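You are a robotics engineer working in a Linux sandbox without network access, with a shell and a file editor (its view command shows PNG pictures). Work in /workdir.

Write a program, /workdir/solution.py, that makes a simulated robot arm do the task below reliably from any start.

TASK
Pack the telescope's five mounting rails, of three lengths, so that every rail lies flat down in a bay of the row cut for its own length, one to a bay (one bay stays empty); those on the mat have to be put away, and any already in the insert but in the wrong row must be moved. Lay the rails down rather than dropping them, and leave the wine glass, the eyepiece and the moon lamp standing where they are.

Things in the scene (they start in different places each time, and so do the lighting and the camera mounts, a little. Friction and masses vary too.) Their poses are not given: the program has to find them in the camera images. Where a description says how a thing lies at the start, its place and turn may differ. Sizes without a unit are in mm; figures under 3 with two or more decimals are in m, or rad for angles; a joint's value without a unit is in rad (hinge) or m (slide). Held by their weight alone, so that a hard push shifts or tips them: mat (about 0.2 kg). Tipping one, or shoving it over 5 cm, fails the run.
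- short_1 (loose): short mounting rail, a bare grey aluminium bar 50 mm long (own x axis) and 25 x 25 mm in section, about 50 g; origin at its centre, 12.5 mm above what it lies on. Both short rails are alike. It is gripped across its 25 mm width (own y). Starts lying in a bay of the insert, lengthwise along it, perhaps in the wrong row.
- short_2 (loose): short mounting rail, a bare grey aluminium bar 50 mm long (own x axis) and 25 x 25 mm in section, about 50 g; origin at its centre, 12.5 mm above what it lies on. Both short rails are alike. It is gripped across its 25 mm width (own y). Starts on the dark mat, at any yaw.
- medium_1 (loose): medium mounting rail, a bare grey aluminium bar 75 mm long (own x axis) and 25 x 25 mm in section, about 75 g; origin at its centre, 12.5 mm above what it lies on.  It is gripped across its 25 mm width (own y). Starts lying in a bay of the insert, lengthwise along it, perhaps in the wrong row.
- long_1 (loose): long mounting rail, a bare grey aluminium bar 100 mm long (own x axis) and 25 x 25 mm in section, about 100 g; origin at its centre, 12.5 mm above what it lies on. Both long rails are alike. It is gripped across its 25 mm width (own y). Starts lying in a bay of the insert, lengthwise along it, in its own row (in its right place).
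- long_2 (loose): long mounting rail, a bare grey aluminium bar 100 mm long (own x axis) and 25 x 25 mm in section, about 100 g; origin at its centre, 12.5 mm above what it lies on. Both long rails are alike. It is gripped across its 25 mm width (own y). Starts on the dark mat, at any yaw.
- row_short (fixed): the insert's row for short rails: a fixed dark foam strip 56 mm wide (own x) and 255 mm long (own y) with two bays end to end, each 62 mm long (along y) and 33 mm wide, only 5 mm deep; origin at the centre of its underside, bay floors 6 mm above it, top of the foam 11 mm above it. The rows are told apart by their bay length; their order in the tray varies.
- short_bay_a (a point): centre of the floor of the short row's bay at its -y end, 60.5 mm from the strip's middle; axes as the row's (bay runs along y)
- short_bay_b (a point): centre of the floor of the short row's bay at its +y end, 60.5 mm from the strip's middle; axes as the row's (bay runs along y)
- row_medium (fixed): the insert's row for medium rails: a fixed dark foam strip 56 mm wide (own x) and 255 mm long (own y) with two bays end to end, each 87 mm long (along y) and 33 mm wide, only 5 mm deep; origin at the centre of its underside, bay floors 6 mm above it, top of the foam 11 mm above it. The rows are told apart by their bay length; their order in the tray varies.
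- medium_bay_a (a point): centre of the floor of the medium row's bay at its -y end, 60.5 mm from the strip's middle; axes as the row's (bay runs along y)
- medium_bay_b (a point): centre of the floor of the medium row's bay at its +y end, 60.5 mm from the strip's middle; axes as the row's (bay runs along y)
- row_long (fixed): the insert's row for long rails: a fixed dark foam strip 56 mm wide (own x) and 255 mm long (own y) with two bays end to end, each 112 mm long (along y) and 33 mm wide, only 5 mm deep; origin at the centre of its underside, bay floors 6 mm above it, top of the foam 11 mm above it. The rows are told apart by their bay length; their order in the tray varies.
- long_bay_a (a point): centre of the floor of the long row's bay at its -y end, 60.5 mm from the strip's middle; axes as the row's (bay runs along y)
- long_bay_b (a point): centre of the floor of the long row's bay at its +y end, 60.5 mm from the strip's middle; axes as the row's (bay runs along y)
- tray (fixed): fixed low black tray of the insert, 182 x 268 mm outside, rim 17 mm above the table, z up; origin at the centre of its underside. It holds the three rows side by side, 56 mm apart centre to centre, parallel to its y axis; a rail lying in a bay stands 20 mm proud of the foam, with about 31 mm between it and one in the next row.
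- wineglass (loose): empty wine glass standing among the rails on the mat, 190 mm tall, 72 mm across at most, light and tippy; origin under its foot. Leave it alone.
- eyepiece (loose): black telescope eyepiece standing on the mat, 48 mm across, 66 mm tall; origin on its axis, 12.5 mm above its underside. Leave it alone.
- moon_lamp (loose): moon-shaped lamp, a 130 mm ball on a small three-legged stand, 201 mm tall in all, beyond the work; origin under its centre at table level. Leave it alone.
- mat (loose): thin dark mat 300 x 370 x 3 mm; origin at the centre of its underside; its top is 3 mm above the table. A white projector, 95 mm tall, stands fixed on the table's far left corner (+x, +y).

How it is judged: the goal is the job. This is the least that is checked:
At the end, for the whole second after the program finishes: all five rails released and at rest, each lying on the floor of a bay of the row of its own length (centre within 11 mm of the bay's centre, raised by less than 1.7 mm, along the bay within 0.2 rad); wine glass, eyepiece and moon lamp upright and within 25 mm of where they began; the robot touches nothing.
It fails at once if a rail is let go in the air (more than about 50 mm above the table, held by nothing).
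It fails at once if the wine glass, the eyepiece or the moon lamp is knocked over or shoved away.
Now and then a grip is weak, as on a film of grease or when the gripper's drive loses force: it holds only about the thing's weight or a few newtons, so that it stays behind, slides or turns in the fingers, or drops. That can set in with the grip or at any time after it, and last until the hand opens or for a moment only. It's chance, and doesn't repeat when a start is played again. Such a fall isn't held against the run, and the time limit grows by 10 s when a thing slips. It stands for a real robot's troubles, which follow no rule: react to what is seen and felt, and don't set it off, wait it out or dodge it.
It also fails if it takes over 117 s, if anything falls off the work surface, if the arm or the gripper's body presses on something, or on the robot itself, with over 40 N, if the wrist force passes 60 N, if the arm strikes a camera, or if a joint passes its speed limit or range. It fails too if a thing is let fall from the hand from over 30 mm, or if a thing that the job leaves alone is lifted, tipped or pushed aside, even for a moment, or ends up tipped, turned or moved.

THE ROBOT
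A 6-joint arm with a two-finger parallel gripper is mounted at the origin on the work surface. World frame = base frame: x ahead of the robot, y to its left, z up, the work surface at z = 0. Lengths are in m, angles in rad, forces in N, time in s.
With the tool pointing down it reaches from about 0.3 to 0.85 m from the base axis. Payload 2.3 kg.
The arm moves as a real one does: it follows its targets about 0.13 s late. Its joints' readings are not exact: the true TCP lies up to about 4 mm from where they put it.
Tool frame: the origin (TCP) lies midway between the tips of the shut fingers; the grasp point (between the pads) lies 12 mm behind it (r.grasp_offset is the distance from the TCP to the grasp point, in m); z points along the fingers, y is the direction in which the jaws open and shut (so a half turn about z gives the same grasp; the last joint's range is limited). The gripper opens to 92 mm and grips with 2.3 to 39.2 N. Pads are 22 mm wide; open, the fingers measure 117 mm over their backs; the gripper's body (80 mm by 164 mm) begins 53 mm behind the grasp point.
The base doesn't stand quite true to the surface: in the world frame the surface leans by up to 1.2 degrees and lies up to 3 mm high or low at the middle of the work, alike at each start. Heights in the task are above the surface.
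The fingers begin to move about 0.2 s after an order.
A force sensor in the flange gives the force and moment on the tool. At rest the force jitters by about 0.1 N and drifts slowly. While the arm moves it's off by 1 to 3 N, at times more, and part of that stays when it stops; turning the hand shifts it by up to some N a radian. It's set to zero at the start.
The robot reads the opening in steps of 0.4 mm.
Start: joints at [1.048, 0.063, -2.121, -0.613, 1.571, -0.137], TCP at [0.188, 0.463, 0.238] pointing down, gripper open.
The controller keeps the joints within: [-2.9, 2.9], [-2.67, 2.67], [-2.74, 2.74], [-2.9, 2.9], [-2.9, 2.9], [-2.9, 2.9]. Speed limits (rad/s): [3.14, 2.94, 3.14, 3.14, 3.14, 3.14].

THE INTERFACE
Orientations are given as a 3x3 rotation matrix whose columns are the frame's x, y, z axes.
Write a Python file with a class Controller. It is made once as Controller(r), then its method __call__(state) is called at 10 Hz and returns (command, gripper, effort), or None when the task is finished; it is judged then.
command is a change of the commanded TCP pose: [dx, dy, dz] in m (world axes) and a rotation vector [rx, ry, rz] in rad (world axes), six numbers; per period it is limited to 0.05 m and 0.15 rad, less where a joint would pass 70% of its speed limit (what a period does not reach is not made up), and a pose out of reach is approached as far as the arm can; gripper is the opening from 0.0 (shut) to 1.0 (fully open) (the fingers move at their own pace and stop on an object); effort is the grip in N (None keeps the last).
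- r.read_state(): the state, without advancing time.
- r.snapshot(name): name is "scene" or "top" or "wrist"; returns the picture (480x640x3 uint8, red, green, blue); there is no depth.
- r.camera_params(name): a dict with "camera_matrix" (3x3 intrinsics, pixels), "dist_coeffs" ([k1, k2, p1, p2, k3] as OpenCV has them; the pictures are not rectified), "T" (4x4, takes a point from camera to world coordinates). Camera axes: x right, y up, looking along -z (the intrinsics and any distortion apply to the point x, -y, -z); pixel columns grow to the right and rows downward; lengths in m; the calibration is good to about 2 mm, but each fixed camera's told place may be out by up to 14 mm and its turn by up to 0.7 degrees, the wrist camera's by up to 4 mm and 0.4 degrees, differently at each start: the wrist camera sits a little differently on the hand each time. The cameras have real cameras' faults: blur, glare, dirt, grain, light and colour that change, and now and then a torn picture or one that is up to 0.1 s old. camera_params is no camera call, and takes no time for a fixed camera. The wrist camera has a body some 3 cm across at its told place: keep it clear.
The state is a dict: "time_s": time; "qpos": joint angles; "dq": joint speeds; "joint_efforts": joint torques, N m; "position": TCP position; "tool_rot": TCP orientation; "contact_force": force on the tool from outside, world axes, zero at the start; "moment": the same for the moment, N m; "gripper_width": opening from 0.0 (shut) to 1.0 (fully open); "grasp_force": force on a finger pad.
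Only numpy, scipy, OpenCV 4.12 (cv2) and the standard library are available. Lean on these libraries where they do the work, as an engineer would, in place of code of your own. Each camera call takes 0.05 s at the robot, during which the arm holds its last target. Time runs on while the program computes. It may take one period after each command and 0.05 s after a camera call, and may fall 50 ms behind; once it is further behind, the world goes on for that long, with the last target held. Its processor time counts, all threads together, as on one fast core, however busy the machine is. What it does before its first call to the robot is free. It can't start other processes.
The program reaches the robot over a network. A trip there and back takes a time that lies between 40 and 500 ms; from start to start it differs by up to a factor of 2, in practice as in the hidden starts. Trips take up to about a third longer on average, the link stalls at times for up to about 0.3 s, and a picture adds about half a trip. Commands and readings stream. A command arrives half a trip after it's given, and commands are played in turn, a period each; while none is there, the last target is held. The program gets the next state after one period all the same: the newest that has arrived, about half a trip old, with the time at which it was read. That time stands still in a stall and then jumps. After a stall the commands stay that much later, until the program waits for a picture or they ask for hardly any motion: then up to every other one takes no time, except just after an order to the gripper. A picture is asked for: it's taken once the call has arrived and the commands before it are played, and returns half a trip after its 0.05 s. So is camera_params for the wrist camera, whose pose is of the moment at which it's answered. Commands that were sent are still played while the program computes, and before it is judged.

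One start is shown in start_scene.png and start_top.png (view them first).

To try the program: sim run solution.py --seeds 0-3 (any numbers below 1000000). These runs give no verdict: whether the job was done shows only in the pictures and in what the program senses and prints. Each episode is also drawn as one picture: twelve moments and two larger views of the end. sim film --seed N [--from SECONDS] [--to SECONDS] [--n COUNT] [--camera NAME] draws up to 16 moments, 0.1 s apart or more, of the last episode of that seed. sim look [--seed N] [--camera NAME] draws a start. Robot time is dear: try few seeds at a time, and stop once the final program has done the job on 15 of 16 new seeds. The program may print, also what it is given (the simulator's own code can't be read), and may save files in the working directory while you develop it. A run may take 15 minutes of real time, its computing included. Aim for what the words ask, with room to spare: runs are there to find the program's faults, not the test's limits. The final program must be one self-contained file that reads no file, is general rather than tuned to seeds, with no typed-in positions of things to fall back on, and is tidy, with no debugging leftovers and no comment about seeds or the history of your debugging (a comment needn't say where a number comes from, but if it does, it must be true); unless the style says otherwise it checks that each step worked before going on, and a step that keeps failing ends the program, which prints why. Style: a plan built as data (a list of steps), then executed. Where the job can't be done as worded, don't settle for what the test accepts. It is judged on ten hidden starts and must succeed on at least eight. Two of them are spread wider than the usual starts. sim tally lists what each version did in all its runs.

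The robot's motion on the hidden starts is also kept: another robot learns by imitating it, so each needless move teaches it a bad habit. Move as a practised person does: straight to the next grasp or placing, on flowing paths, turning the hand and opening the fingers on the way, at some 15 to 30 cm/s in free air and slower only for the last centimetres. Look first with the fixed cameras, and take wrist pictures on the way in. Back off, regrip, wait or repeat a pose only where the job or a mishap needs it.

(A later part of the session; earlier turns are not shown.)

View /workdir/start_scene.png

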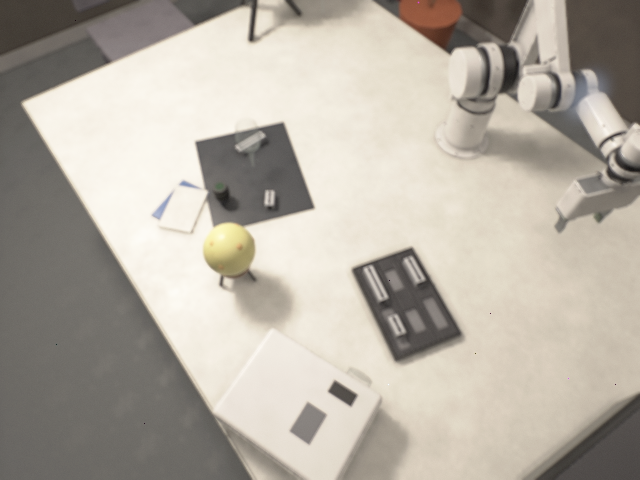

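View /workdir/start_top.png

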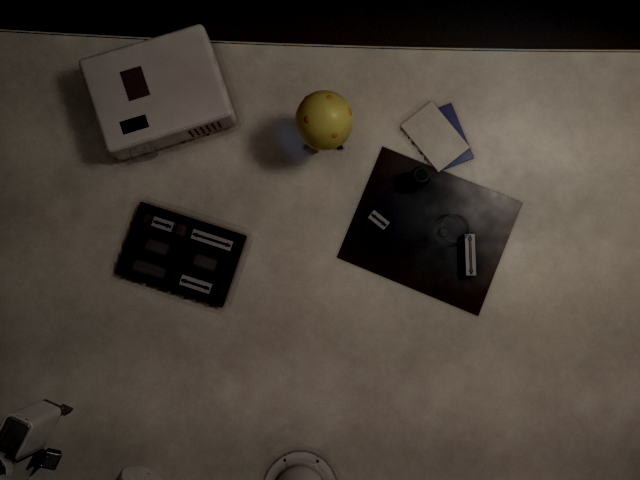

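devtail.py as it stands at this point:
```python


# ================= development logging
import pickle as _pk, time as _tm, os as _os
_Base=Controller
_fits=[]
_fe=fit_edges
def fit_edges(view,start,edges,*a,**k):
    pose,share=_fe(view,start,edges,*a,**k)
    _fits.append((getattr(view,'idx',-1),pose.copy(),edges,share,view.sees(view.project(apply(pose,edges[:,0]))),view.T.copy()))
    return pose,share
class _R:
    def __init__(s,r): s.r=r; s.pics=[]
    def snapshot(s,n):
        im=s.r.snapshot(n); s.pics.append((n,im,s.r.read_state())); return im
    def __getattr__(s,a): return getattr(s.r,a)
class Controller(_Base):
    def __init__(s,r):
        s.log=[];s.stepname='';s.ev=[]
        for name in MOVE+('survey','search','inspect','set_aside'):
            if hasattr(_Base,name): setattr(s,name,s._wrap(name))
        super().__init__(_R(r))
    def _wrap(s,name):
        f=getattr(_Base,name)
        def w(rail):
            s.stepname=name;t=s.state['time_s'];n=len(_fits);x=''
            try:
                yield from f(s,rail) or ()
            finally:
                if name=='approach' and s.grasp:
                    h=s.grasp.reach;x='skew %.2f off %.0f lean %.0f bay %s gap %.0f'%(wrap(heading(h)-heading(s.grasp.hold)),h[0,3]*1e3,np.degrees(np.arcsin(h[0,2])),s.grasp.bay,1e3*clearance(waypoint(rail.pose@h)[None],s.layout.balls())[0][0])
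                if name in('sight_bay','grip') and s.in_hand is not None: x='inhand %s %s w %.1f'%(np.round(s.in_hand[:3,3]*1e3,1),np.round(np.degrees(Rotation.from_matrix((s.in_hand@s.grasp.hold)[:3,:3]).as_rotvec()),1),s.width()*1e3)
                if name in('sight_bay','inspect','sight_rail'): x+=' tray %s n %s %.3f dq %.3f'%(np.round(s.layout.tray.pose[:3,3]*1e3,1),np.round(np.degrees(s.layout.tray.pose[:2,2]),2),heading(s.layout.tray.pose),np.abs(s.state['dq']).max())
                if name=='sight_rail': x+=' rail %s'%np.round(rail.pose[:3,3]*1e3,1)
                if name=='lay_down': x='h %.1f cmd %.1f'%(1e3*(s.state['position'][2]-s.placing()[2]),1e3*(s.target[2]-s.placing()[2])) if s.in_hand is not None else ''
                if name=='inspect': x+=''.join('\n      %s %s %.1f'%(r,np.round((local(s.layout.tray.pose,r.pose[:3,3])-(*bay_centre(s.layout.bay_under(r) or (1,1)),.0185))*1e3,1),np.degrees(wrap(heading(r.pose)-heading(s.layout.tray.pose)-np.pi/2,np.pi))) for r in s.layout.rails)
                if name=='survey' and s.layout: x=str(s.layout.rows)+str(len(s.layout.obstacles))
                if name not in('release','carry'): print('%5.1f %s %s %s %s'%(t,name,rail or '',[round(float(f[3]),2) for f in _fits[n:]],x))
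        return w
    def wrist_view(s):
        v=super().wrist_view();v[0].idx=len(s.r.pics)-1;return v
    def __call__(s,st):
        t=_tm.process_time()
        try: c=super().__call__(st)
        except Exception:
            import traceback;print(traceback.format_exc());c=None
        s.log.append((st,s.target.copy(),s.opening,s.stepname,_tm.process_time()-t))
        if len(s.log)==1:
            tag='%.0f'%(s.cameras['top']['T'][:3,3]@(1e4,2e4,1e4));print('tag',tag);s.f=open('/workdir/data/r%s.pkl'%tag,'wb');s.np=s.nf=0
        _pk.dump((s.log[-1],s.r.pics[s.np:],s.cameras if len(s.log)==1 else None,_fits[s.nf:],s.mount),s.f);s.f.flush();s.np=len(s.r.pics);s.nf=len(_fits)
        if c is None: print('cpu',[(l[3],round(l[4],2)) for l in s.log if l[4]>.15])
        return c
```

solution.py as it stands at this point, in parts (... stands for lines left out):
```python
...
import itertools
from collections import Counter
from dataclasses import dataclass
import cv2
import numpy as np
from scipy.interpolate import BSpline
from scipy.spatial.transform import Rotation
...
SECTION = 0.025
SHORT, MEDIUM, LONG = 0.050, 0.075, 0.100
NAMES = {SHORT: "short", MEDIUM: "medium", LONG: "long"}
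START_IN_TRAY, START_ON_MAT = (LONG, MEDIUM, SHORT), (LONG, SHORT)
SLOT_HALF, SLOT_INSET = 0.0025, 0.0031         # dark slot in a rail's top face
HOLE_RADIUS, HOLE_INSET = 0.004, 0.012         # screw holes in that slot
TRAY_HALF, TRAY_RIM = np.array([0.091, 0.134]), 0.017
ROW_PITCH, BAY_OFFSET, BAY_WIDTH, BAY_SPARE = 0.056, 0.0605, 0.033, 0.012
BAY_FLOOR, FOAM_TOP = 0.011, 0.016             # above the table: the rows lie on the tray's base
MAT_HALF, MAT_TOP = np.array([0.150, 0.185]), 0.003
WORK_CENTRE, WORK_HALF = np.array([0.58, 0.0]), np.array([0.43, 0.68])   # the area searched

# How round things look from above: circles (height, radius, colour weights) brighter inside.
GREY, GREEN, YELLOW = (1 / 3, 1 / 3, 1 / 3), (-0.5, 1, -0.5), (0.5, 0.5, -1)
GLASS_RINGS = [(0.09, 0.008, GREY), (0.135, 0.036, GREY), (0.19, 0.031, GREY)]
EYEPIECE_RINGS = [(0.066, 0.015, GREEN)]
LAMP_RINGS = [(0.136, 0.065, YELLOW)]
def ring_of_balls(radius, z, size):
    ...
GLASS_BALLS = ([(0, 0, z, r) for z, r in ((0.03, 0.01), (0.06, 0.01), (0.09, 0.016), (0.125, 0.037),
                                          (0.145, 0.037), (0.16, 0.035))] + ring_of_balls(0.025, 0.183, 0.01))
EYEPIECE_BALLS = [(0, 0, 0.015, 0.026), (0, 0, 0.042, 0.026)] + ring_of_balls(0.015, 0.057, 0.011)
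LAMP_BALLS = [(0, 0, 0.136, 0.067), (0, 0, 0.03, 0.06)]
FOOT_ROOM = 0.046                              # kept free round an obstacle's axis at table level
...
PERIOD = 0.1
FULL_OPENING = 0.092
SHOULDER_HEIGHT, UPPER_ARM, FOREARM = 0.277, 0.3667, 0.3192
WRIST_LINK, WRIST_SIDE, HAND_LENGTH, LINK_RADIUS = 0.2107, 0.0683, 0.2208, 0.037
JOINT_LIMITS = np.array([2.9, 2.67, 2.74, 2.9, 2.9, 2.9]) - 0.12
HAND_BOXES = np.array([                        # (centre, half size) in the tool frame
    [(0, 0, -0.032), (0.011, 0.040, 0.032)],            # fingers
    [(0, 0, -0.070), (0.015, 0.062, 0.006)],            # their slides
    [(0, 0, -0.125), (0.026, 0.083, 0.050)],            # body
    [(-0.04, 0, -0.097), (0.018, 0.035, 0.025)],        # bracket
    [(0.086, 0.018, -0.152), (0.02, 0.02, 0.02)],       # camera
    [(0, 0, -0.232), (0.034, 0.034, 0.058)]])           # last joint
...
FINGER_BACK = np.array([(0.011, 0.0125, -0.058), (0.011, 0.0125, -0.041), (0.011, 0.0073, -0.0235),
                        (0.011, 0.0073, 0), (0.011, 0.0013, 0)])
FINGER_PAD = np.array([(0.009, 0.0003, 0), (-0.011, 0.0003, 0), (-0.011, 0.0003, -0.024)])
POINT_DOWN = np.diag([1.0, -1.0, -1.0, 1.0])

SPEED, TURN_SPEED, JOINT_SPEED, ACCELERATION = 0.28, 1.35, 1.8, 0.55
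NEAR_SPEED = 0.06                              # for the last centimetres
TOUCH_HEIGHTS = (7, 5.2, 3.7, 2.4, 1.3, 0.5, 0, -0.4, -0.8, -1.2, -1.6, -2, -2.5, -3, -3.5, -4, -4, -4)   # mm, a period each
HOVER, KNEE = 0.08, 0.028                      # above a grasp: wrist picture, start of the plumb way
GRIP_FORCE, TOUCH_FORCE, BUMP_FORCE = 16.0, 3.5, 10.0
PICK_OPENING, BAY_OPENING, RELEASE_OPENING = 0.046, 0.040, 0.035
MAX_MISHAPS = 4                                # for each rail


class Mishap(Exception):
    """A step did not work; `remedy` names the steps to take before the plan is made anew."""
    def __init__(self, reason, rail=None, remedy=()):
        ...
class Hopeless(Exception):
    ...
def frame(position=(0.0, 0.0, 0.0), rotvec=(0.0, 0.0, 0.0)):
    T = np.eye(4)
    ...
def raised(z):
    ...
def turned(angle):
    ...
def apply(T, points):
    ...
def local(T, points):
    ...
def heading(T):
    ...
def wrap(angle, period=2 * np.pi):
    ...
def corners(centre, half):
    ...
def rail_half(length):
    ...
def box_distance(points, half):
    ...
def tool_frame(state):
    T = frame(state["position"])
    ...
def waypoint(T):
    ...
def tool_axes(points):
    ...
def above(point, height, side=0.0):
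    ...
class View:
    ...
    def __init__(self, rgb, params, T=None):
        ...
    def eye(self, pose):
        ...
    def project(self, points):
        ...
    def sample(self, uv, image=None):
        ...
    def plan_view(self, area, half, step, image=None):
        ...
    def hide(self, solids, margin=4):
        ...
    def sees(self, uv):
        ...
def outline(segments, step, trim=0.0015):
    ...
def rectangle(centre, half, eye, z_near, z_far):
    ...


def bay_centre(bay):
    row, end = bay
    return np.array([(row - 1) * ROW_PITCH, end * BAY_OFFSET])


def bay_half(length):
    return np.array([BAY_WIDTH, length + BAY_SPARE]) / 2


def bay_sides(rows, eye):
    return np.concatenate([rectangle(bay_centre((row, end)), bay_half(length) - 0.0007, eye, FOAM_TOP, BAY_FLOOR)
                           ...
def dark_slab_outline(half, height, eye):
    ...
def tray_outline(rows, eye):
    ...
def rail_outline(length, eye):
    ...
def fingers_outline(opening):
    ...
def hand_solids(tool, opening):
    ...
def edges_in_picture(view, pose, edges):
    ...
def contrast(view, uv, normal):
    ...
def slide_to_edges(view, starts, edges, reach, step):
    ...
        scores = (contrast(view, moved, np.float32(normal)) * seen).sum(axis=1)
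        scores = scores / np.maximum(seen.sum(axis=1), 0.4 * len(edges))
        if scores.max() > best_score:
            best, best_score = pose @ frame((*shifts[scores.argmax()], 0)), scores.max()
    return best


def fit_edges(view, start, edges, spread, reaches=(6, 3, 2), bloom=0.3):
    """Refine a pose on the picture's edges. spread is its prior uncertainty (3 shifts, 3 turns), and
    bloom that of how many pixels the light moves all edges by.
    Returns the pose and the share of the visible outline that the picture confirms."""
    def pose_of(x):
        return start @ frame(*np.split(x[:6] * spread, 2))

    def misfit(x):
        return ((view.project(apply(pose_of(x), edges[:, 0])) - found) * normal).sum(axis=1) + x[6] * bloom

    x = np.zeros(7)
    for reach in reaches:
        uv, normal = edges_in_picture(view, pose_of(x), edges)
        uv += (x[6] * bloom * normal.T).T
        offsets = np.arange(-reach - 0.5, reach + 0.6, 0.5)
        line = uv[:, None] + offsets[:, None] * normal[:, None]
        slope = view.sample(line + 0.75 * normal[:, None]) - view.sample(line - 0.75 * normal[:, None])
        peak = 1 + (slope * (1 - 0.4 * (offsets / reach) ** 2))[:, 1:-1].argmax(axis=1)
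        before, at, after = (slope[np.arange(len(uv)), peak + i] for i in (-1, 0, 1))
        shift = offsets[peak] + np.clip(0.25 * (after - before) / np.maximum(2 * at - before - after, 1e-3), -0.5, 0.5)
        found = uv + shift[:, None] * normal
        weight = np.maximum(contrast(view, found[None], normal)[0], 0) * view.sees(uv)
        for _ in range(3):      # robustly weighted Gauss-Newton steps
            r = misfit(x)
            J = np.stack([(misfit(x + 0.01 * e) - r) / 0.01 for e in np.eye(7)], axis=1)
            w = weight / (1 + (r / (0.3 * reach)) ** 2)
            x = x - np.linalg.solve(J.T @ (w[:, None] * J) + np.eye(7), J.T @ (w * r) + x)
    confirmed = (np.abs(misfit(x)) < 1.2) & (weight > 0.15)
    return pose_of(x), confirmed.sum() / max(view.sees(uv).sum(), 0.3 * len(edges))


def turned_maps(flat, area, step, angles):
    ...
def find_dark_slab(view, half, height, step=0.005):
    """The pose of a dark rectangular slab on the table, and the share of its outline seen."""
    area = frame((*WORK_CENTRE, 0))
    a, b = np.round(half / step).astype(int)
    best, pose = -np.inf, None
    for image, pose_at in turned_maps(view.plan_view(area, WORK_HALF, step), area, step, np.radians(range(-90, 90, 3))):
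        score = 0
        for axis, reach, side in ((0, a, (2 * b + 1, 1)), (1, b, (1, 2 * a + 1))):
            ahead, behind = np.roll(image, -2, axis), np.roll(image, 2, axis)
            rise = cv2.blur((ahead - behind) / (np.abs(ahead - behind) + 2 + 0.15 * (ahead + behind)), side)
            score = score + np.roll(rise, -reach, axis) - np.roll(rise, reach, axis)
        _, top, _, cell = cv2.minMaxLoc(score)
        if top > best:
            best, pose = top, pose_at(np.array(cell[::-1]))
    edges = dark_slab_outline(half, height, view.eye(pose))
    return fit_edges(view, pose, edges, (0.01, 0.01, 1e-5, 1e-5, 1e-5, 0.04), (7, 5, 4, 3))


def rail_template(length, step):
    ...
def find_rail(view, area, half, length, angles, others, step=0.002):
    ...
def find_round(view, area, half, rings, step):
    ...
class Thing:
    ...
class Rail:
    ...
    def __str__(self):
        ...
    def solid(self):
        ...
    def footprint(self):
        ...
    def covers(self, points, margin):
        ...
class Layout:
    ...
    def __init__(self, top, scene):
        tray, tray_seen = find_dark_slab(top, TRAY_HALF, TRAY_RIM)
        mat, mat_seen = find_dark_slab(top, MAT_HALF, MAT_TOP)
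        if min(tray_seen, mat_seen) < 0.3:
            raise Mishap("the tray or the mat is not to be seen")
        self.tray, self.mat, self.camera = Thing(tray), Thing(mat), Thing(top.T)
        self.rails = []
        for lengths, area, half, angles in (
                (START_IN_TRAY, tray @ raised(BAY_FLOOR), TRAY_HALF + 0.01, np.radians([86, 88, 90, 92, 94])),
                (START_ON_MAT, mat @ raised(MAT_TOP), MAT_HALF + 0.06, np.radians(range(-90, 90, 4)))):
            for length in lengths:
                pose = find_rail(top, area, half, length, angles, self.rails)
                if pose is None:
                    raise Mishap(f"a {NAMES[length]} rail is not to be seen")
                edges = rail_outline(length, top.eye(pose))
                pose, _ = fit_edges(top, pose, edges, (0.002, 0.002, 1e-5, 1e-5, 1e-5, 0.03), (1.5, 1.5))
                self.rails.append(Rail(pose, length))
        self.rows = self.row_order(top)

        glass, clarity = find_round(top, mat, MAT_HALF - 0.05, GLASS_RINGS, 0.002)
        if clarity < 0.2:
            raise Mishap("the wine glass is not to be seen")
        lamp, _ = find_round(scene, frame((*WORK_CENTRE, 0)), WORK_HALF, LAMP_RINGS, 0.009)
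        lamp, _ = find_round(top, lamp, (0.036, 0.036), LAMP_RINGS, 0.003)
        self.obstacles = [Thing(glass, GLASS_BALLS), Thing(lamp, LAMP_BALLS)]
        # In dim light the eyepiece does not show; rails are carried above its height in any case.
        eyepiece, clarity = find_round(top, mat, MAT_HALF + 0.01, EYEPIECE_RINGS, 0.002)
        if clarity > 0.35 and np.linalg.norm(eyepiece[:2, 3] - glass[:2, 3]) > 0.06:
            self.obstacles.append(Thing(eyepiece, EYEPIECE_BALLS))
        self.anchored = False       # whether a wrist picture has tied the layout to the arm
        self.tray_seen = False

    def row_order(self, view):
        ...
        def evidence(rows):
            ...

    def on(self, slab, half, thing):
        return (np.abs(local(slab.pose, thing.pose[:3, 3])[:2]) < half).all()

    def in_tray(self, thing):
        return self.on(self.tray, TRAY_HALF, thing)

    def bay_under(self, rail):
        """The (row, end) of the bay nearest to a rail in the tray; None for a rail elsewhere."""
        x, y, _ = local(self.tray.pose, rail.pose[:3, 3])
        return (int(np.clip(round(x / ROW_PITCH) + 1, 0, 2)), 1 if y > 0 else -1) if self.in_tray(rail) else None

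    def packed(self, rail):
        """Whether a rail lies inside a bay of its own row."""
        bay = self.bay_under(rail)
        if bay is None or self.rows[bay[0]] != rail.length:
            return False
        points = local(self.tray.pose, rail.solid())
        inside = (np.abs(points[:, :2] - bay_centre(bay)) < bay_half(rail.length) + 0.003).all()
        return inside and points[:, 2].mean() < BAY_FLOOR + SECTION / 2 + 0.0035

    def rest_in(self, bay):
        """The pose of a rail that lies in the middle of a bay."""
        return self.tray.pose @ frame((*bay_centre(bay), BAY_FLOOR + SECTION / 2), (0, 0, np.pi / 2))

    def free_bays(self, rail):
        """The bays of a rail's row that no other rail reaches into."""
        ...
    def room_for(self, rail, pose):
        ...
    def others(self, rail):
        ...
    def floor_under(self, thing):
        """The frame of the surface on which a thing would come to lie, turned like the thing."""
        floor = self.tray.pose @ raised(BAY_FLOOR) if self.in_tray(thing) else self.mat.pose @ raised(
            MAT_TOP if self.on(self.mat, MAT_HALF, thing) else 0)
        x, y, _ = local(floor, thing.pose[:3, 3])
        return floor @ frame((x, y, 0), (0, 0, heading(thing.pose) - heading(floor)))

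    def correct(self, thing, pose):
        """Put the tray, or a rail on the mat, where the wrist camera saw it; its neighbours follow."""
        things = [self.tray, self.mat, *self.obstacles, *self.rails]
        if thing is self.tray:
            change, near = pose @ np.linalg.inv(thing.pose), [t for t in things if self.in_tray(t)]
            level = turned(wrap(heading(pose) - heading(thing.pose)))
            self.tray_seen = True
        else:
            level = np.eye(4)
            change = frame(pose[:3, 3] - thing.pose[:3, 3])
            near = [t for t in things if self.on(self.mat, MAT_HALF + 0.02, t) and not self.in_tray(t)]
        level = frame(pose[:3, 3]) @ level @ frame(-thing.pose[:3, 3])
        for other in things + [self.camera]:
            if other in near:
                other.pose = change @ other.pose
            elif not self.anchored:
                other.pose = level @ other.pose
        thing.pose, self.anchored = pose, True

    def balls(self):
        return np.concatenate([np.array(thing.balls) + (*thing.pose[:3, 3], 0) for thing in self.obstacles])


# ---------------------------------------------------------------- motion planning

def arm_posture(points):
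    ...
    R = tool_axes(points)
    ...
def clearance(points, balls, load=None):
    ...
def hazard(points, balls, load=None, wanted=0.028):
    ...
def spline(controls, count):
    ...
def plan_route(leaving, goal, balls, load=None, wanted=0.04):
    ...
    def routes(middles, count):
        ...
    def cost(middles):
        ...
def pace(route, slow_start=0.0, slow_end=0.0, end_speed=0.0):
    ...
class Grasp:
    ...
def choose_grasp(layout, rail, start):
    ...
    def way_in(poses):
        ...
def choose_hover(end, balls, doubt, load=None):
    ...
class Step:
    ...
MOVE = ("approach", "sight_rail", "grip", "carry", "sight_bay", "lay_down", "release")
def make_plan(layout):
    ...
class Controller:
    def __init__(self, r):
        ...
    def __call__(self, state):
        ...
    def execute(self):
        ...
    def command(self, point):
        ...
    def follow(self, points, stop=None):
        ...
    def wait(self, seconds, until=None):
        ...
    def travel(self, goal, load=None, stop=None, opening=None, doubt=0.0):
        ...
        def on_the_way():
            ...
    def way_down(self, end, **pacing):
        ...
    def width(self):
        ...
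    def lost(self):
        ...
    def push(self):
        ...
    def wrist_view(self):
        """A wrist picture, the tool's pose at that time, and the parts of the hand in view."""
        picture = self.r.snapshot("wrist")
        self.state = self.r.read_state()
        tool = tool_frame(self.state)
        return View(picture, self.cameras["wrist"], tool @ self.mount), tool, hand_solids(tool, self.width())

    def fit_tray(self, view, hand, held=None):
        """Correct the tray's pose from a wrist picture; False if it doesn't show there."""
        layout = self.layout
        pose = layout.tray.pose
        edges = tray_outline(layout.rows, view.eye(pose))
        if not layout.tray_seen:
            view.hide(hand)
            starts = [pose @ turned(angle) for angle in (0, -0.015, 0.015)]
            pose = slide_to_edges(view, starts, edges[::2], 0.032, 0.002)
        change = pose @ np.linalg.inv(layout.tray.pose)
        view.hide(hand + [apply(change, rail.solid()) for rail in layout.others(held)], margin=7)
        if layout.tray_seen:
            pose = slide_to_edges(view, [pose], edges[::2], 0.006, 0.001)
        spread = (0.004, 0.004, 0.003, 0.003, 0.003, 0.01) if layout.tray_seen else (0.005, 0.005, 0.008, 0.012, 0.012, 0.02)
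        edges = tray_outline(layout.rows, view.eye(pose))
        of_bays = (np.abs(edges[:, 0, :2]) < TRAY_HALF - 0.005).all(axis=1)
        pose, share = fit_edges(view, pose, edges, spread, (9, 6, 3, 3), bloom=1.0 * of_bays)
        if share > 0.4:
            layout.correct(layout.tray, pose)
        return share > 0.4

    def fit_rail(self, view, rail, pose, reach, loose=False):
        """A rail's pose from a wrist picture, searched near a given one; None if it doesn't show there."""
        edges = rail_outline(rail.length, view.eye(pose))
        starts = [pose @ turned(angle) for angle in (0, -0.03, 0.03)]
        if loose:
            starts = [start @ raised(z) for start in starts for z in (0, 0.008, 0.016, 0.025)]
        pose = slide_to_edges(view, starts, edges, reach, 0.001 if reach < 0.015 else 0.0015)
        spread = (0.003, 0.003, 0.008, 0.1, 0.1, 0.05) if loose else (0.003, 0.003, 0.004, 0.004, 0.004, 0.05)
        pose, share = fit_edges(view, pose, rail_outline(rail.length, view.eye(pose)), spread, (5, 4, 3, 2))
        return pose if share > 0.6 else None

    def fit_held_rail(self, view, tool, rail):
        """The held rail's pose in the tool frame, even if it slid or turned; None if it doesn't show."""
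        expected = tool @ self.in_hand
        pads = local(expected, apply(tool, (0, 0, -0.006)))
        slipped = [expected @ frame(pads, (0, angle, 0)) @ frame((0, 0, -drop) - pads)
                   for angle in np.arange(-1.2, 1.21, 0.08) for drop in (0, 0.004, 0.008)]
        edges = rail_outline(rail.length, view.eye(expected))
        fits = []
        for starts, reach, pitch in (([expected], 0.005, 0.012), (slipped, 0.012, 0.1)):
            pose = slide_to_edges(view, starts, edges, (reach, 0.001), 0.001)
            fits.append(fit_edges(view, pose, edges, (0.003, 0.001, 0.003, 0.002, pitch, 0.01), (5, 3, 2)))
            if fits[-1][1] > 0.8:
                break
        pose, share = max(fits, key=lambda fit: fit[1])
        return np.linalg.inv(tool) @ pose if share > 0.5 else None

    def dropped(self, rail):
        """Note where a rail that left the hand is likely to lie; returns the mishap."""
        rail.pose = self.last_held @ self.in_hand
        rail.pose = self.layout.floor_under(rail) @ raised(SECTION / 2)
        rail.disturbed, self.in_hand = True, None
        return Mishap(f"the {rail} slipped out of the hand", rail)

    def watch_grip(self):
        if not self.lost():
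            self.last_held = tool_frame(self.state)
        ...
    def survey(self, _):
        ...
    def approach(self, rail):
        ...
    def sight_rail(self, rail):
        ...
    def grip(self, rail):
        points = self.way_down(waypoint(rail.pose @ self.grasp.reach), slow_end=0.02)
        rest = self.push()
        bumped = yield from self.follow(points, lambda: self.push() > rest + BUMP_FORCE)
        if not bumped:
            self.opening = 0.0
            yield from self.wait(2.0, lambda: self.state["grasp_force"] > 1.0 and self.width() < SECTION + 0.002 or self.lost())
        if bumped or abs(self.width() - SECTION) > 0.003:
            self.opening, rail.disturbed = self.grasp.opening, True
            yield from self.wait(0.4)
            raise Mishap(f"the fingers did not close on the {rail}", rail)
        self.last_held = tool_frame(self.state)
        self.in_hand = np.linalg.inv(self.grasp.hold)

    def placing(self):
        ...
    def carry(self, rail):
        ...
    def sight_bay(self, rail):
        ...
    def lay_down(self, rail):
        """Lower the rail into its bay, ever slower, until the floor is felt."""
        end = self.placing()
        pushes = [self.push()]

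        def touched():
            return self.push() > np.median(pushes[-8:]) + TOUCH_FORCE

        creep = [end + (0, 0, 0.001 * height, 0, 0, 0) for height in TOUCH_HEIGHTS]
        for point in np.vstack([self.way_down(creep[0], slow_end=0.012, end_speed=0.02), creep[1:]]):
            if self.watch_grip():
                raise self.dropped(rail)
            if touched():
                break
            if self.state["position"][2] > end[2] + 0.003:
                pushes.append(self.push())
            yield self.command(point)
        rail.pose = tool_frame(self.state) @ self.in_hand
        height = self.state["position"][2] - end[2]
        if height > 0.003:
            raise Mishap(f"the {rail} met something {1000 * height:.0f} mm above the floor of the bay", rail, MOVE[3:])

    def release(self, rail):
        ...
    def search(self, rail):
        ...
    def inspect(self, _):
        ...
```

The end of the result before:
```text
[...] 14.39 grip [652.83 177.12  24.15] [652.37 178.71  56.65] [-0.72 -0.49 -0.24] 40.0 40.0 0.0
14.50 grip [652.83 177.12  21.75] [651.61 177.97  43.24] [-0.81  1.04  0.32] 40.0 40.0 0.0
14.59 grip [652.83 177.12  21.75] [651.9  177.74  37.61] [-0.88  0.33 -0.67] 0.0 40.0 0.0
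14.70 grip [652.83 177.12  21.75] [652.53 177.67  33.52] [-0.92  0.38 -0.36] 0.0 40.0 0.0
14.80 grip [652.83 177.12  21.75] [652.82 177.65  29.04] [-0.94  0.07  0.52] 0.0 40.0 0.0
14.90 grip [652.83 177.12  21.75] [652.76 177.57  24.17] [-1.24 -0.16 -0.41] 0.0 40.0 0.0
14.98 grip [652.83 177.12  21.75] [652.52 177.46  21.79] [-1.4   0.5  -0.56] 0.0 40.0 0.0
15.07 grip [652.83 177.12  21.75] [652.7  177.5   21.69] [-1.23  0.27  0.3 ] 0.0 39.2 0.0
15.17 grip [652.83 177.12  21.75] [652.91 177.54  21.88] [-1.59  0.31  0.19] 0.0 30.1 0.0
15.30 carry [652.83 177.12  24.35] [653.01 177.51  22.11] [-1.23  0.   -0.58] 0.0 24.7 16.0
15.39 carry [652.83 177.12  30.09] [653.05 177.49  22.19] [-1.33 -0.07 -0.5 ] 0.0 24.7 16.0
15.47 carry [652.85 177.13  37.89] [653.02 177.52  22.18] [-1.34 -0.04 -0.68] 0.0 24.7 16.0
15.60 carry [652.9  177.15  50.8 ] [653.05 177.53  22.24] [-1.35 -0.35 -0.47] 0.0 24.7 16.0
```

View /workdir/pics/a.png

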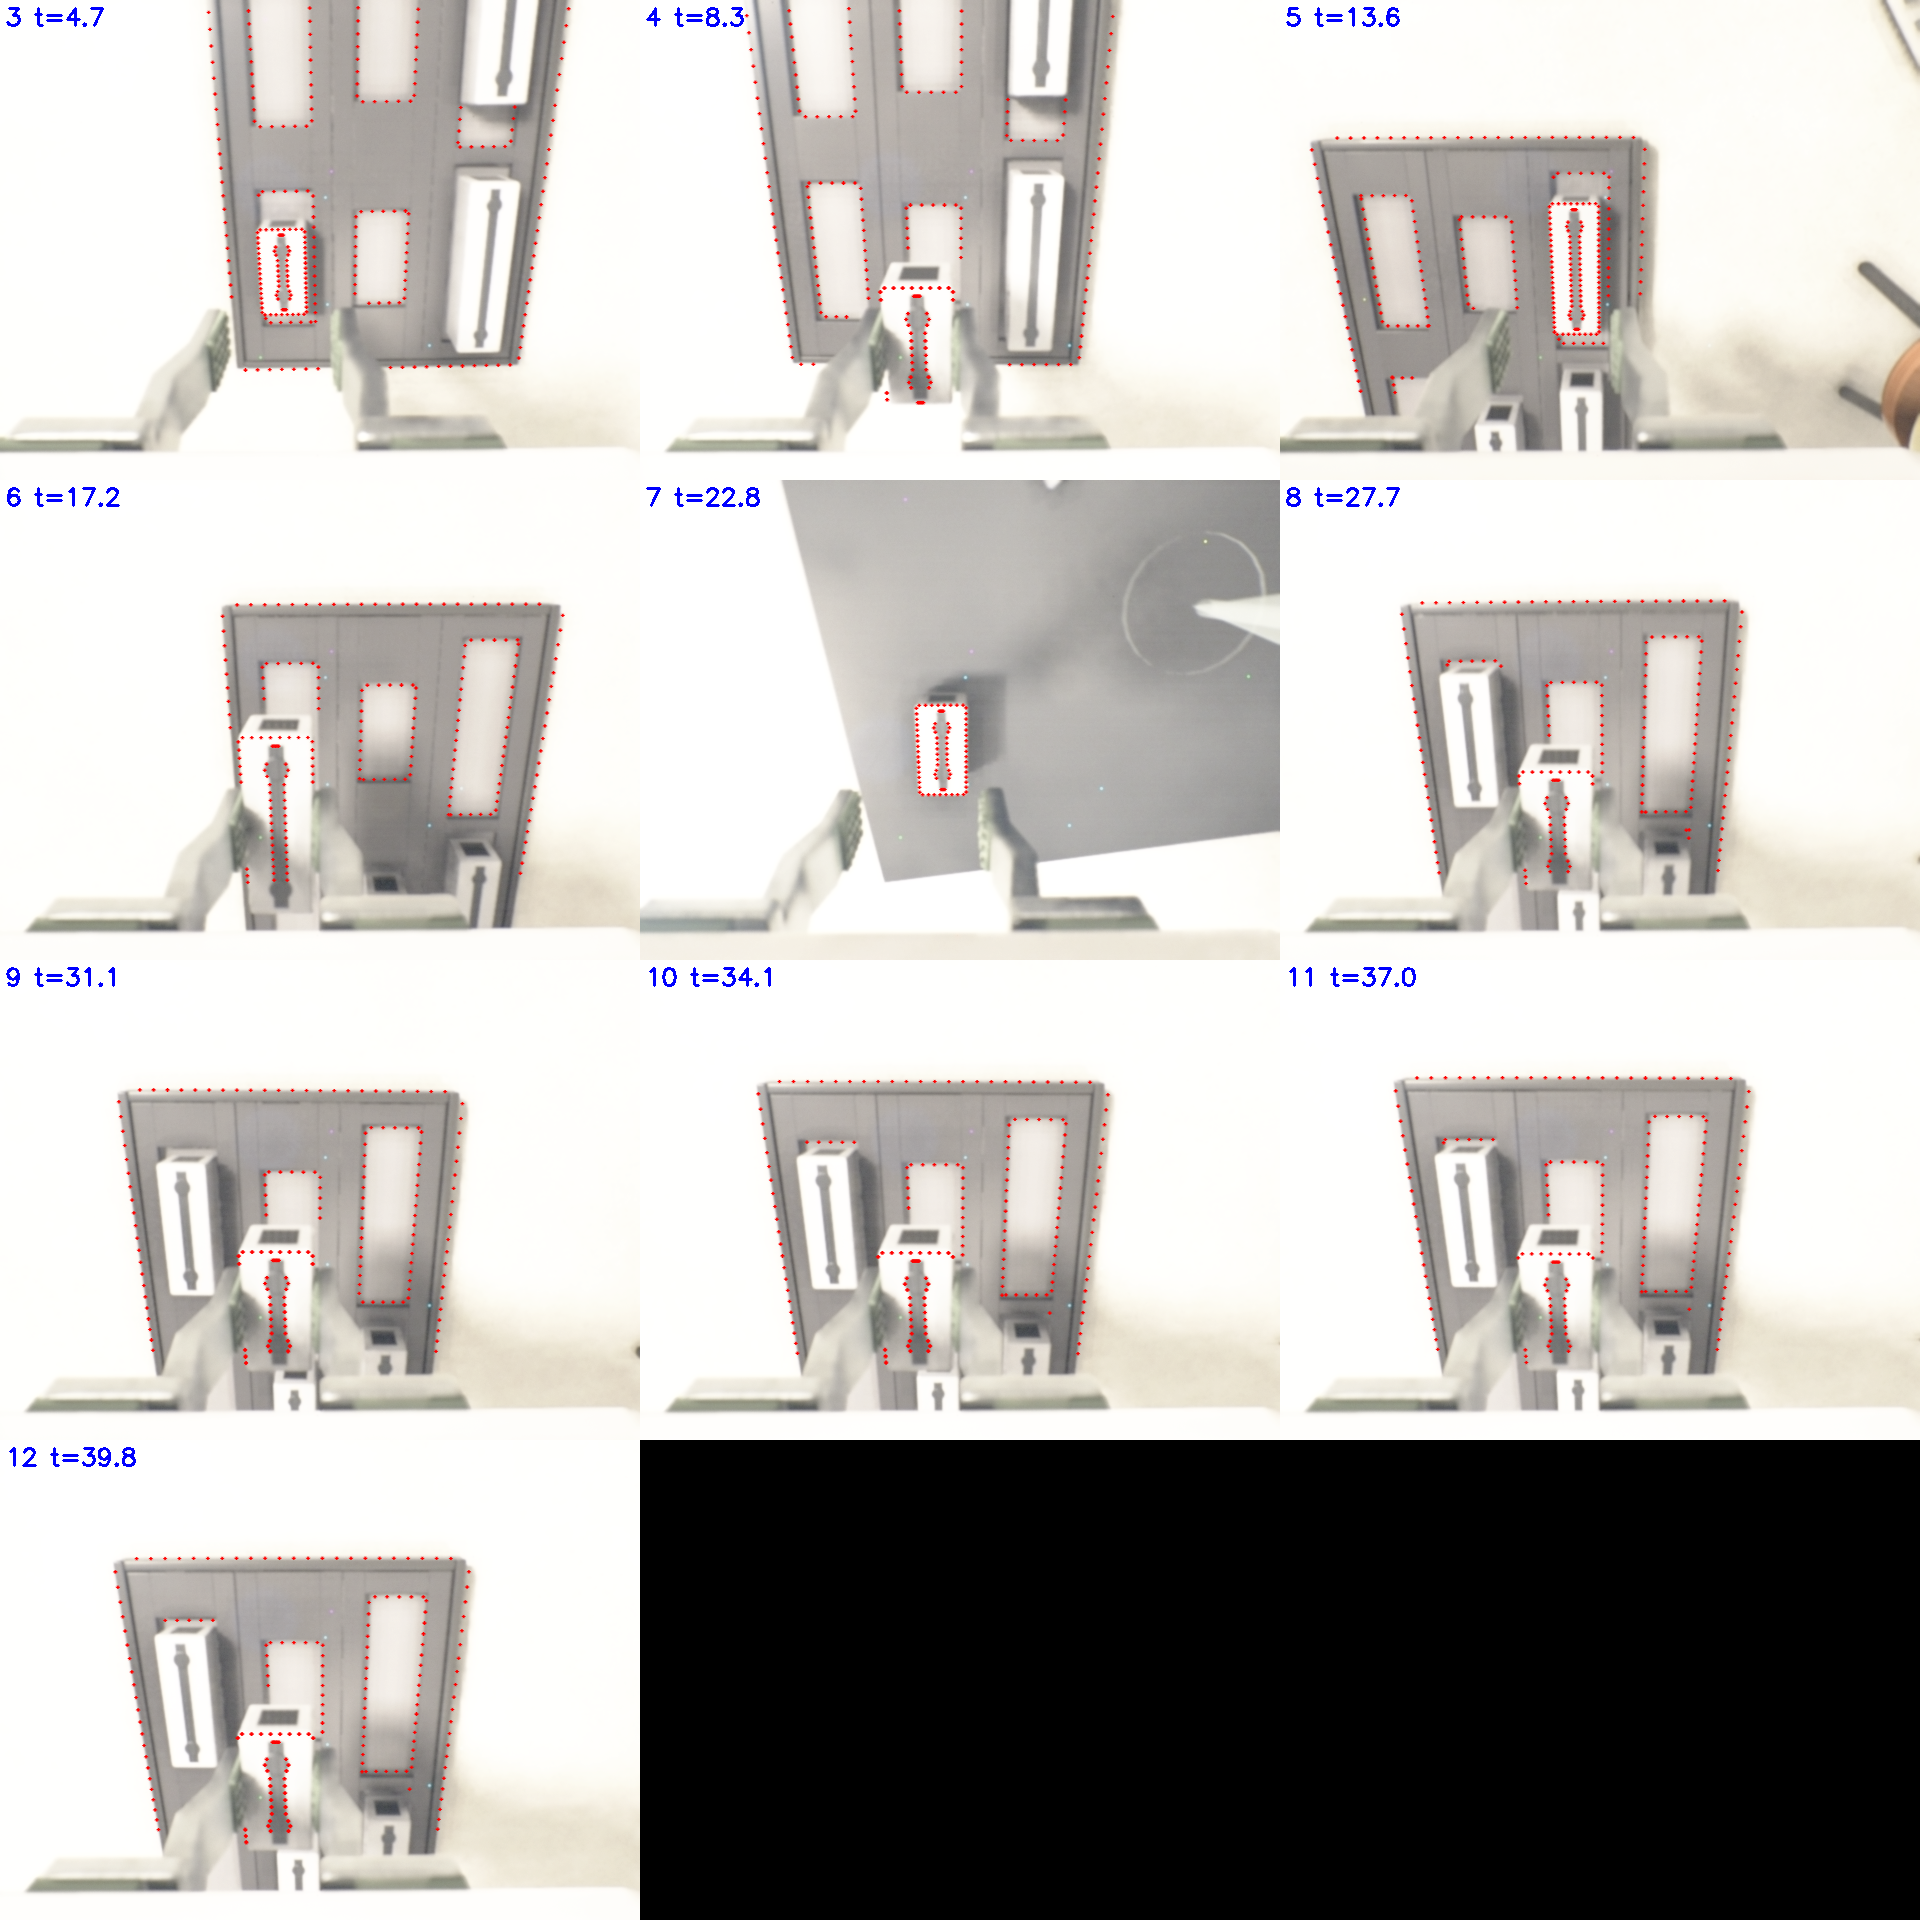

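```bash
cd /workdir; cat > ed.py <<'E'
class Ed:
    def __init__(s,f='solution.py'): s.f=f;s.s=open(f).read()
    def rep(s,a,b,new):
        i=s.s.index(a);j=s.s.index(b,i);s.s=s.s[:i]+new+s.s[j:]
    def sub(s,a,b):
        assert a in s.s,a
        s.s=s.s.replace(a,b)
    def save(s): open(s.f,'w').write(s.s)
E
python3 - <<'E'
from ed import Ed
e=Ed();rep,sub=e.rep,e.sub
sub("WORK_CENTRE, WORK_HALF = np.array([0.58, 0.0]), np.array([0.43, 0.68])   # the area searched","""WORK_CENTRE, WORK_HALF = (0.58, 0.0, 0.0), np.array([0.43, 0.68])   # the part of the table searched
TABLE_LEAN = (-0.016, -0.007, 0.0)             # rotation vector of the surface in the base frame""")
sub("frame((*WORK_CENTRE, 0))","frame(WORK_CENTRE, TABLE_LEAN)")
sub("bloom=0.3)","bloom=0.8)")
rep("    def correct(self","    def balls(",'''    def correct(self, thing, pose):
        """Put the tray, or a rail on the mat, where the wrist camera saw it; what is near it follows,
        and the first time everything else too."""
        things = [self.tray, self.mat, self.camera, *self.obstacles, *self.rails]
        if thing is self.tray:
            change, near = pose @ np.linalg.inv(thing.pose), [t for t in things if self.in_tray(t)]
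            self.tray_seen = True
        else:
            change = frame(pose[:3, 3] - thing.pose[:3, 3])
            near = [t for t in things if self.on(self.mat, MAT_HALF + 0.02, t) and not self.in_tray(t)]
        for other in things:
            if not self.anchored or (other in near and other is not self.camera):
                other.pose = change @ other.pose
        thing.pose, self.anchored = pose, True

''')
rep("    def fit_tray(","    def fit_rail(",'''    def fit_tray(self, view, hand, held=None):
        """Correct the tray's pose from a wrist picture; False if it doesn't show there."""
        layout = self.layout
        resting = [rail for rail in layout.others(held) if layout.in_tray(rail)]
        edges = tray_outline(layout.rows, view.eye(layout.tray.pose))
        of_bays = (np.abs(edges[:, 0, :2]) < TRAY_HALF - 0.005).all(axis=1)

        def carried(pose):
            return [Rail(pose @ np.linalg.inv(layout.tray.pose) @ rail.pose, rail.length) for rail in resting]

        def fit(pose, height_spread, reaches):
            view.hide(hand + [rail.solid() for rail in carried(pose)], margin=6)
            return fit_edges(view, pose, tray_outline(layout.rows, view.eye(pose)),
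                             (0.004, 0.004, height_spread, 1e-5, 1e-5, 0.015), reaches, bloom=1.0 * of_bays)

        pose = layout.tray.pose
        if not layout.tray_seen:
            view.hide(hand)
            pose = slide_to_edges(view, [pose @ turned(angle) for angle in (0, -0.015, 0.015)], edges[::2], 0.032, 0.002)
        pose, share = fit(pose, 1e-5 if layout.tray_seen else 0.003, (9, 6, 3))
        if share < 0.4:
            return False
        # The rails in it show its height better than its own edges, which shadows and glare blur.
        view.hide(hand)
        heights, weights = [0.0], [0.1 if layout.tray_seen else 0.02]
        for rail, guess in zip(resting, carried(pose)):
            if not rail.disturbed and view.sees(view.project(guess.footprint() + (0, 0, SECTION / 2))).mean() > 0.85:
                seen = self.fit_rail(view, rail, guess.pose, 0.007)
                if seen is not None and layout.seated(Rail(seen, rail.length), pose):
                    heights.append(local(pose, seen[:3, 3])[2] - BAY_FLOOR - SECTION / 2)
                    weights.append(rail.length)
        pose, _ = fit(pose @ raised(np.average(heights, weights=weights)), 1e-5, (5, 3, 3))
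        layout.correct(layout.tray, pose)
        self.dbg = np.round(np.array(heights[1:]) * 1e3, 1)
        return True

''')
rep("    def bay_under(","    def rest_in(",'''    def bay_under(self, rail):
        """The (row, end) of the bay nearest to a rail in the tray; None for a rail elsewhere."""
        return nearest_bay(local(self.tray.pose, rail.pose[:3, 3])) if self.in_tray(rail) else None

    def seated(self, rail, tray):
        """Whether a rail lies down in a bay, with the tray at the given pose."""
        points = local(tray, rail.solid())
        bay = nearest_bay(points.mean(axis=0))
        return ((np.abs(points[:, :2] - bay_centre(bay)) < bay_half(self.rows[bay[0]]) + 0.002).all()
                and points[:, 2].max() < BAY_FLOOR + SECTION + 0.008)

    def packed(self, rail):
        return self.seated(rail, self.tray.pose) and self.rows[self.bay_under(rail)[0]] == rail.length

''')
sub("def bay_half(","""def nearest_bay(point):
    return int(np.clip(round(point[0] / ROW_PITCH) + 1, 0, 2)), 1 if point[1] > 0 else -1


def bay_half(""")
sub("(0.003, 0.003, 0.004, 0.004, 0.004, 0.05)","(0.003, 0.003, 0.004, 1e-5, 1e-5, 0.05)")
rep("    def fit_held_rail(","    def dropped(",'''    def fit_held_rail(self, view, tool, rail):
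        """The held rail's pose in the tool frame, even if it slid or turned; None if it doesn't show."""
        expected = tool @ self.in_hand
        edges = rail_outline(rail.length, view.eye(expected))
        pose = slide_to_edges(view, [expected], edges, (0.005, 0.001), 0.001)
        pose, share = fit_edges(view, pose, edges, (0.003, 0.001, 0.003, 1e-5, 1e-5, 0.003), (5, 3, 2))
        self.dbg2 = np.round(local(expected, pose[:3, 3]) * 1e3, 1)
        x, y, z = local(expected, pose[:3, 3])
        if abs(z) < 0.003:      # the height known from the grasp is the more exact one
            pose = expected @ frame((x, y, 0))
        if share < 0.75:
            pads = local(expected, apply(tool, (0, 0, -0.006)))
            starts = [expected @ frame(pads, (0, angle, 0)) @ frame((0, 0, -drop) - pads)
                      for angle in np.arange(-1.2, 1.21, 0.08) for drop in (0, 0.004, 0.008)]
            start = slide_to_edges(view, starts, edges, (0.012, 0), 0.001)
            slipped, better = fit_edges(view, start, edges, (0.003, 0.001, 0.003, 1e-5, 0.1, 0.003), (5, 3, 2))
            if better > share + 0.12:
                pose, share = slipped, better
        return np.linalg.inv(tool) @ pose if share > 0.45 else None

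''')
sub("""        self.in_hand = np.linalg.inv(self.grasp.hold)
""","""        shortfall = self.state["position"][2] - self.target[2]
        self.in_hand = np.linalg.inv(raised(shortfall) @ self.grasp.hold)
""")
sub("""            return self.push() > np.median(pushes[-8:]) + TOUCH_FORCE
""","""            near = self.state["position"][2] < end[2] + 0.003
            return self.push() > np.median(pushes[-8:]) + (TOUCH_FORCE if near else 2.5 * TOUCH_FORCE)
""")
sub("16.0, 3.5, 10.0","16.0, 2.0, 10.0")
sub("if height > 0.003:","if height > 0.0035:")
e.save()
e=Ed('devtail.py')
e.sub("""x+=' tray %s n %s %.3f dq %.3f'%(np.round(s.layout.tray.pose[:3,3]*1e3,1),np.round(np.degrees(s.layout.tray.pose[:2,2]),2),heading(s.layout.tray.pose),np.abs(s.state['dq']).max())""","""x+=' tray %s %.3f %s %s'%(np.round(s.layout.tray.pose[:3,3]*1e3,1),heading(s.layout.tray.pose),s.__dict__.pop('dbg',''),s.__dict__.pop('dbg2',''))""")
e.sub(",.0185))",",.0235))")
e.save()
E
cat solution.py devtail.py > dev.py; sim run dev.py --seeds 2-4
```

```text
seed 2: ran (21.54 s, 0.8 s of it while the program computed)
  peaks (forces smoothed over 0.04 s; joint_speed as a share of its limit): {'wrist_N': 10.26, 'joint_speed': 0.52}
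  printed:
      0.2 survey  [0.79, 0.99, 1.0, 1.0, 1.0, 1.0, 1.0, 1.0] (0.1, 0.05, 0.075)2
    tag 17455
      0.5 approach short rail [] skew 0.00 off 0 lean 0 bay (1, 1) gap 170
      3.9 sight_rail short rail [0.75, 0.94, 0.76, 0.94]  tray [543.3 107.9  -3. ] -0.252 [1.3]  rail [506.5 191.1  19.3]
      4.2 grip short rail [] inhand [ 0.  -0.   0.6] [0. 0. 0.] w 24.7
      7.3 sight_bay short rail [0.71, 0.74, 0.85, 0.85] inhand [-0.2  0.1  0.6] [-0. -0. -0.] w 24.7 tray [543.4 108.5  -3. ] -0.243 [] [-0.2 -0.1  0.8]
      7.7 lay_down short rail [] h 0.1 cmd -2.5
     10.3 approach short rail [] skew 0.68 off -3 lean -30 bay (1, -1) gap 27
     13.0 sight_rail short rail [1.0]  tray [543.4 108.5  -3. ] -0.243   rail [ 633.5 -228.7   18. ]
     13.3 grip short rail [] inhand [ 5.2 -0.   0.1] [0. 0. 0.] w 27.4
     18.9 sight_bay short rail [0.27, 0.36, 0.83, 0.82, 0.81, 0.75, 0.29, 0.28, 0.82, 0.82, 0.81, 0.66, 0.35, 0.37, 0.66, 0.82, 0.81, 0.62] inhand [ 5.2 -0.   0.1] [0. 0. 0.] w 27.4 tray [543.2 109.5  -2. ] -0.240 [-0.3  1. ] [ 6.1 -0.3  0.4]
    Giving up at sight_bay: the wrist camera does not show the rail and the tray
    cpu [('approach', 0.43), ('sight_bay', 0.17)]
seed 3: ran (52.85 s, 1.02 s of it while the program computed)
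  peaks (forces smoothed over 0.04 s; joint_speed as a share of its limit): {'wrist_N': 11.48, 'joint_speed': 0.39}
  printed:
      0.1 survey  [0.87, 1.0, 0.91, 1.0, 1.0, 1.0, 0.97, 1.0] (0.1, 0.075, 0.05)3
    tag 17245
      0.4 approach medium rail [] skew 0.00 off 0 lean 0 bay (1, -1) gap 126
      4.0 sight_rail medium rail [0.72, 1.0, 0.99, 0.7, 0.98]  tray [568.3 212.6  -4.4] 0.053 [0.5 1.8]  rail [572.5 154.2  21.1]
      4.3 grip medium rail [] inhand [ 0.  -0.   0.6] [0. 0. 0.] w 24.7
      7.1 sight_bay medium rail [0.68, 0.79, 0.74, 0.99, 0.79] inhand [0.3 0.3 0.6] [ 0. -0. -0.] w 24.7 tray [565.6 212.4  -4.8] 0.052 [-0.8] [ 0.3 -0.3  1.4]
      7.5 lay_down medium rail [] h 1.4 cmd -1.2
      9.7 approach long rail [] skew 0.00 off 0 lean 0 bay (0, -1) gap 182
     11.0 sight_rail long rail [0.76, 0.99, 0.9, 0.64, 0.99]  tray [568.1 214.3  -3.8] 0.053 [1.3 2.1]  rail [516.6 153.2  20.7]
     11.4 grip long rail [] inhand [ 0.  -0.   0.6] [0. 0. 0.] w 24.7
     14.1 sight_bay long rail [0.78, 0.66, 0.95, 0.7] inhand [-0.8  0.2  0.6] [ 0. -0.  0.] w 24.7 tray [565.1 212.9  -3.7] 0.053 [0.2] [-0.8 -0.2  0.9]
     14.4 lay_down long rail [] h 0.2 cmd -2.5
     17.0 approach short rail [] skew 0.00 off 0 lean 0 bay (2, 1) gap 234
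     18.5 sight_rail short rail [0.78, 0.9, 0.83, 0.92]  tray [567.  215.2  -3.2] 0.050 [1.6]  rail [511.8 270.2  20.2]
     18.9 grip short rail [] inhand [ 0.  -0.   0.6] [0. 0. 0.] w 24.7
     22.1 sight_bay short rail [0.81, 0.52, 0.54] inhand [-1.9  0.3  0.6] [-0. -0. -0.] w 24.7 tray [568.6 214.2  -3.1] 0.054 [] [-1.9 -0.3  0.4]
     22.3 lay_down short rail [] h 0.2 cmd -2.0
     24.8 approach short rail [] skew -0.48 off 0 lean 0 bay (2, -1) gap 67
     27.2 sight_rail short rail [1.0]  tray [568.6 214.2  -3.1] 0.054   rail [525.  -78.4  14.9]
     27.5 grip short rail [] inhand [-0.   0.  -1.2] [0. 0. 0.] w 27.0
     32.5 sight_bay short rail [0.35, 0.51, 0.47, 0.9, 0.88, 0.5] inhand [13.1 -0.2 -7.3] [ 0.  23.5  0. ] w 27.0 tray [568.8 215.7  -3.5] 0.039 [-0.7 -0.2] [-1.4 -0.7  1.6]
     32.8 lay_down short rail [] h 5.5 cmd 0.5
    34.5 s, lay_down: the short rail met something 5 mm above the floor of the bay
     35.6 sight_bay short rail [0.4, 0.88, 0.43, 0.9, 0.91, 0.62] inhand [ 1.5  0.1 -4.7] [0.  4.2 0. ] w 25.1 tray [566.8 213.8  -5.3] 0.053 [-3.4 -2.1] [1.8 0.4 0.4]
     35.9 lay_down short rail [] h 2.0 cmd -0.8
     38.4 approach long rail [] skew 0.00 off 2 lean 20 bay (0, 1) gap 44
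     41.7 sight_rail long rail [0.97]  tray [566.8 213.8  -5.3] 0.053   rail [ 619.5 -347.8   18.9]
     42.1 grip long rail [] inhand [-2.  -0.  -0.5] [0. 0. 0.] w 25.1
     47.3 sight_bay long rail [0.8, 0.91, 1.0, 0.91] inhand [ 0.1  0.2 -4.3] [-0.  -0.   0.1] w 25.1 tray [567.6 215.9  -5.1] 0.050 [0.7] [ 0.7 -0.2  4.3]
     47.5 lay_down long rail [] h 2.7 cmd -0.4
     49.7 inspect  [0.68, 0.92, 1.0, 1.0, 0.97, 0.71, 0.92, 0.92, 1.0, 1.0, 0.97]  tray [566.4 211.1  -5.1] 0.051 [ 1.8 -1.9 -0.9  0.7] 
          long rail [-0.   0.8 -0.2] -0.5
          medium rail [0.4 1.3 1.9] -0.5
          short rail [ 3.1  0.7 -1.9] -0.5
          long rail [ 3.2  3.6 -0.8] -0.3
          short rail [1.7 2.1 0.6] 0.3
    All five rails lie in their bays.
    cpu [('approach', 0.44)]
seed 4: ran (38.69 s, 0.85 s of it while the program computed)
  peaks (forces smoothed over 0.04 s; joint_speed as a share of its limit): {'wrist_N': 8.95, 'joint_speed': 0.37}
  printed:
      0.2 survey  [0.83, 0.99, 1.0, 0.97, 1.0, 1.0, 0.99, 1.0] (0.05, 0.1, 0.075)3
    tag 16606
      0.6 approach short rail [] skew 0.00 off 0 lean 0 bay (0, 1) gap 40
      4.7 sight_rail short rail [0.55, 1.0, 0.67, 0.98]  tray [635.3 120.8  -3.5] -0.244 [1.6]  rail [651.  185.2  19.7]
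      5.3 grip short rail [] inhand [ 0.  -0.   0.4] [0. 0. 0.] w 24.7
      8.3 sight_bay short rail [0.77, 0.55, 0.65] inhand [-0.3 -0.1  0.4] [-0. -0.  0.] w 24.7 tray [632.9 122.7  -3.5] -0.249 [] [-0.3  0.1  0.1]
      8.8 lay_down short rail [] h 1.0 cmd -1.6
     11.3 approach short rail [] skew 0.00 off 0 lean 0 bay (0, -1) gap 52
     13.5 sight_rail short rail [0.93]  tray [632.9 122.7  -3.5] -0.249   rail [423.3 -50.3  16.7]
     14.1 grip short rail [] inhand [-0.  0. -1.] [0. 0. 0.] w 25.1
     17.6 sight_bay short rail [0.66, 0.53, 0.59, 0.97, 0.91, 0.54] inhand [ 0.7  0.1 -1. ] [0. 0. 0.] w 25.1 tray [634.  123.9  -2.9] -0.249 [1.1 0.8] [-0.7  0.1  0.8]
     18.2 lay_down short rail [] h -2.3 cmd -4.0
     21.3 approach long rail [] skew -0.48 off -3 lean -35 bay (1, 1) gap 31
     24.7 sight_rail long rail [0.99]  tray [634.  123.9  -2.9] -0.249   rail [ 354.7 -245.8   18.1]
     25.3 grip long rail [] inhand [-5.3  0.   0.3] [-0. -0.  0.] w 25.1
     31.3 sight_bay long rail [1.0, 0.58, 0.97, 0.57] inhand [-6.9 -0.1 -1.2] [ 0. -0.  0.] w 25.1 tray [633.5 123.   -3.1] -0.247 [-0.5] [ 2.2 -0.1  2.8]
     31.8 lay_down long rail [] h -1.1 cmd -4.0
     34.9 inspect  [0.7, 1.0, 1.0, 1.0, 0.68, 1.0, 1.0, 1.0, 1.0, 1.0]  tray [633.  119.4  -2.8] -0.254 [ 1.3  0.1 -0.5] 
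          long rail [ 1.3 -0.1  1.1] 0.2
          medium rail [-0.4  2.1  0.3] 0.2
          short rail [ 1.1  1.6 -0. ] -0.1
          long rail [ 1.6  3.4 -0.7] 1.1
          short rail [1.6 3.1 0.3] 0.1
    All five rails lie in their bays.
    cpu [('approach', 0.47)]
seed 2 drawn, picture: /workdir/pics/film_21_2.png
seed 3 drawn, picture: /workdir/pics/film_21_3.png
seed 4 drawn, picture: /workdir/pics/film_21_4.png
3 run
```

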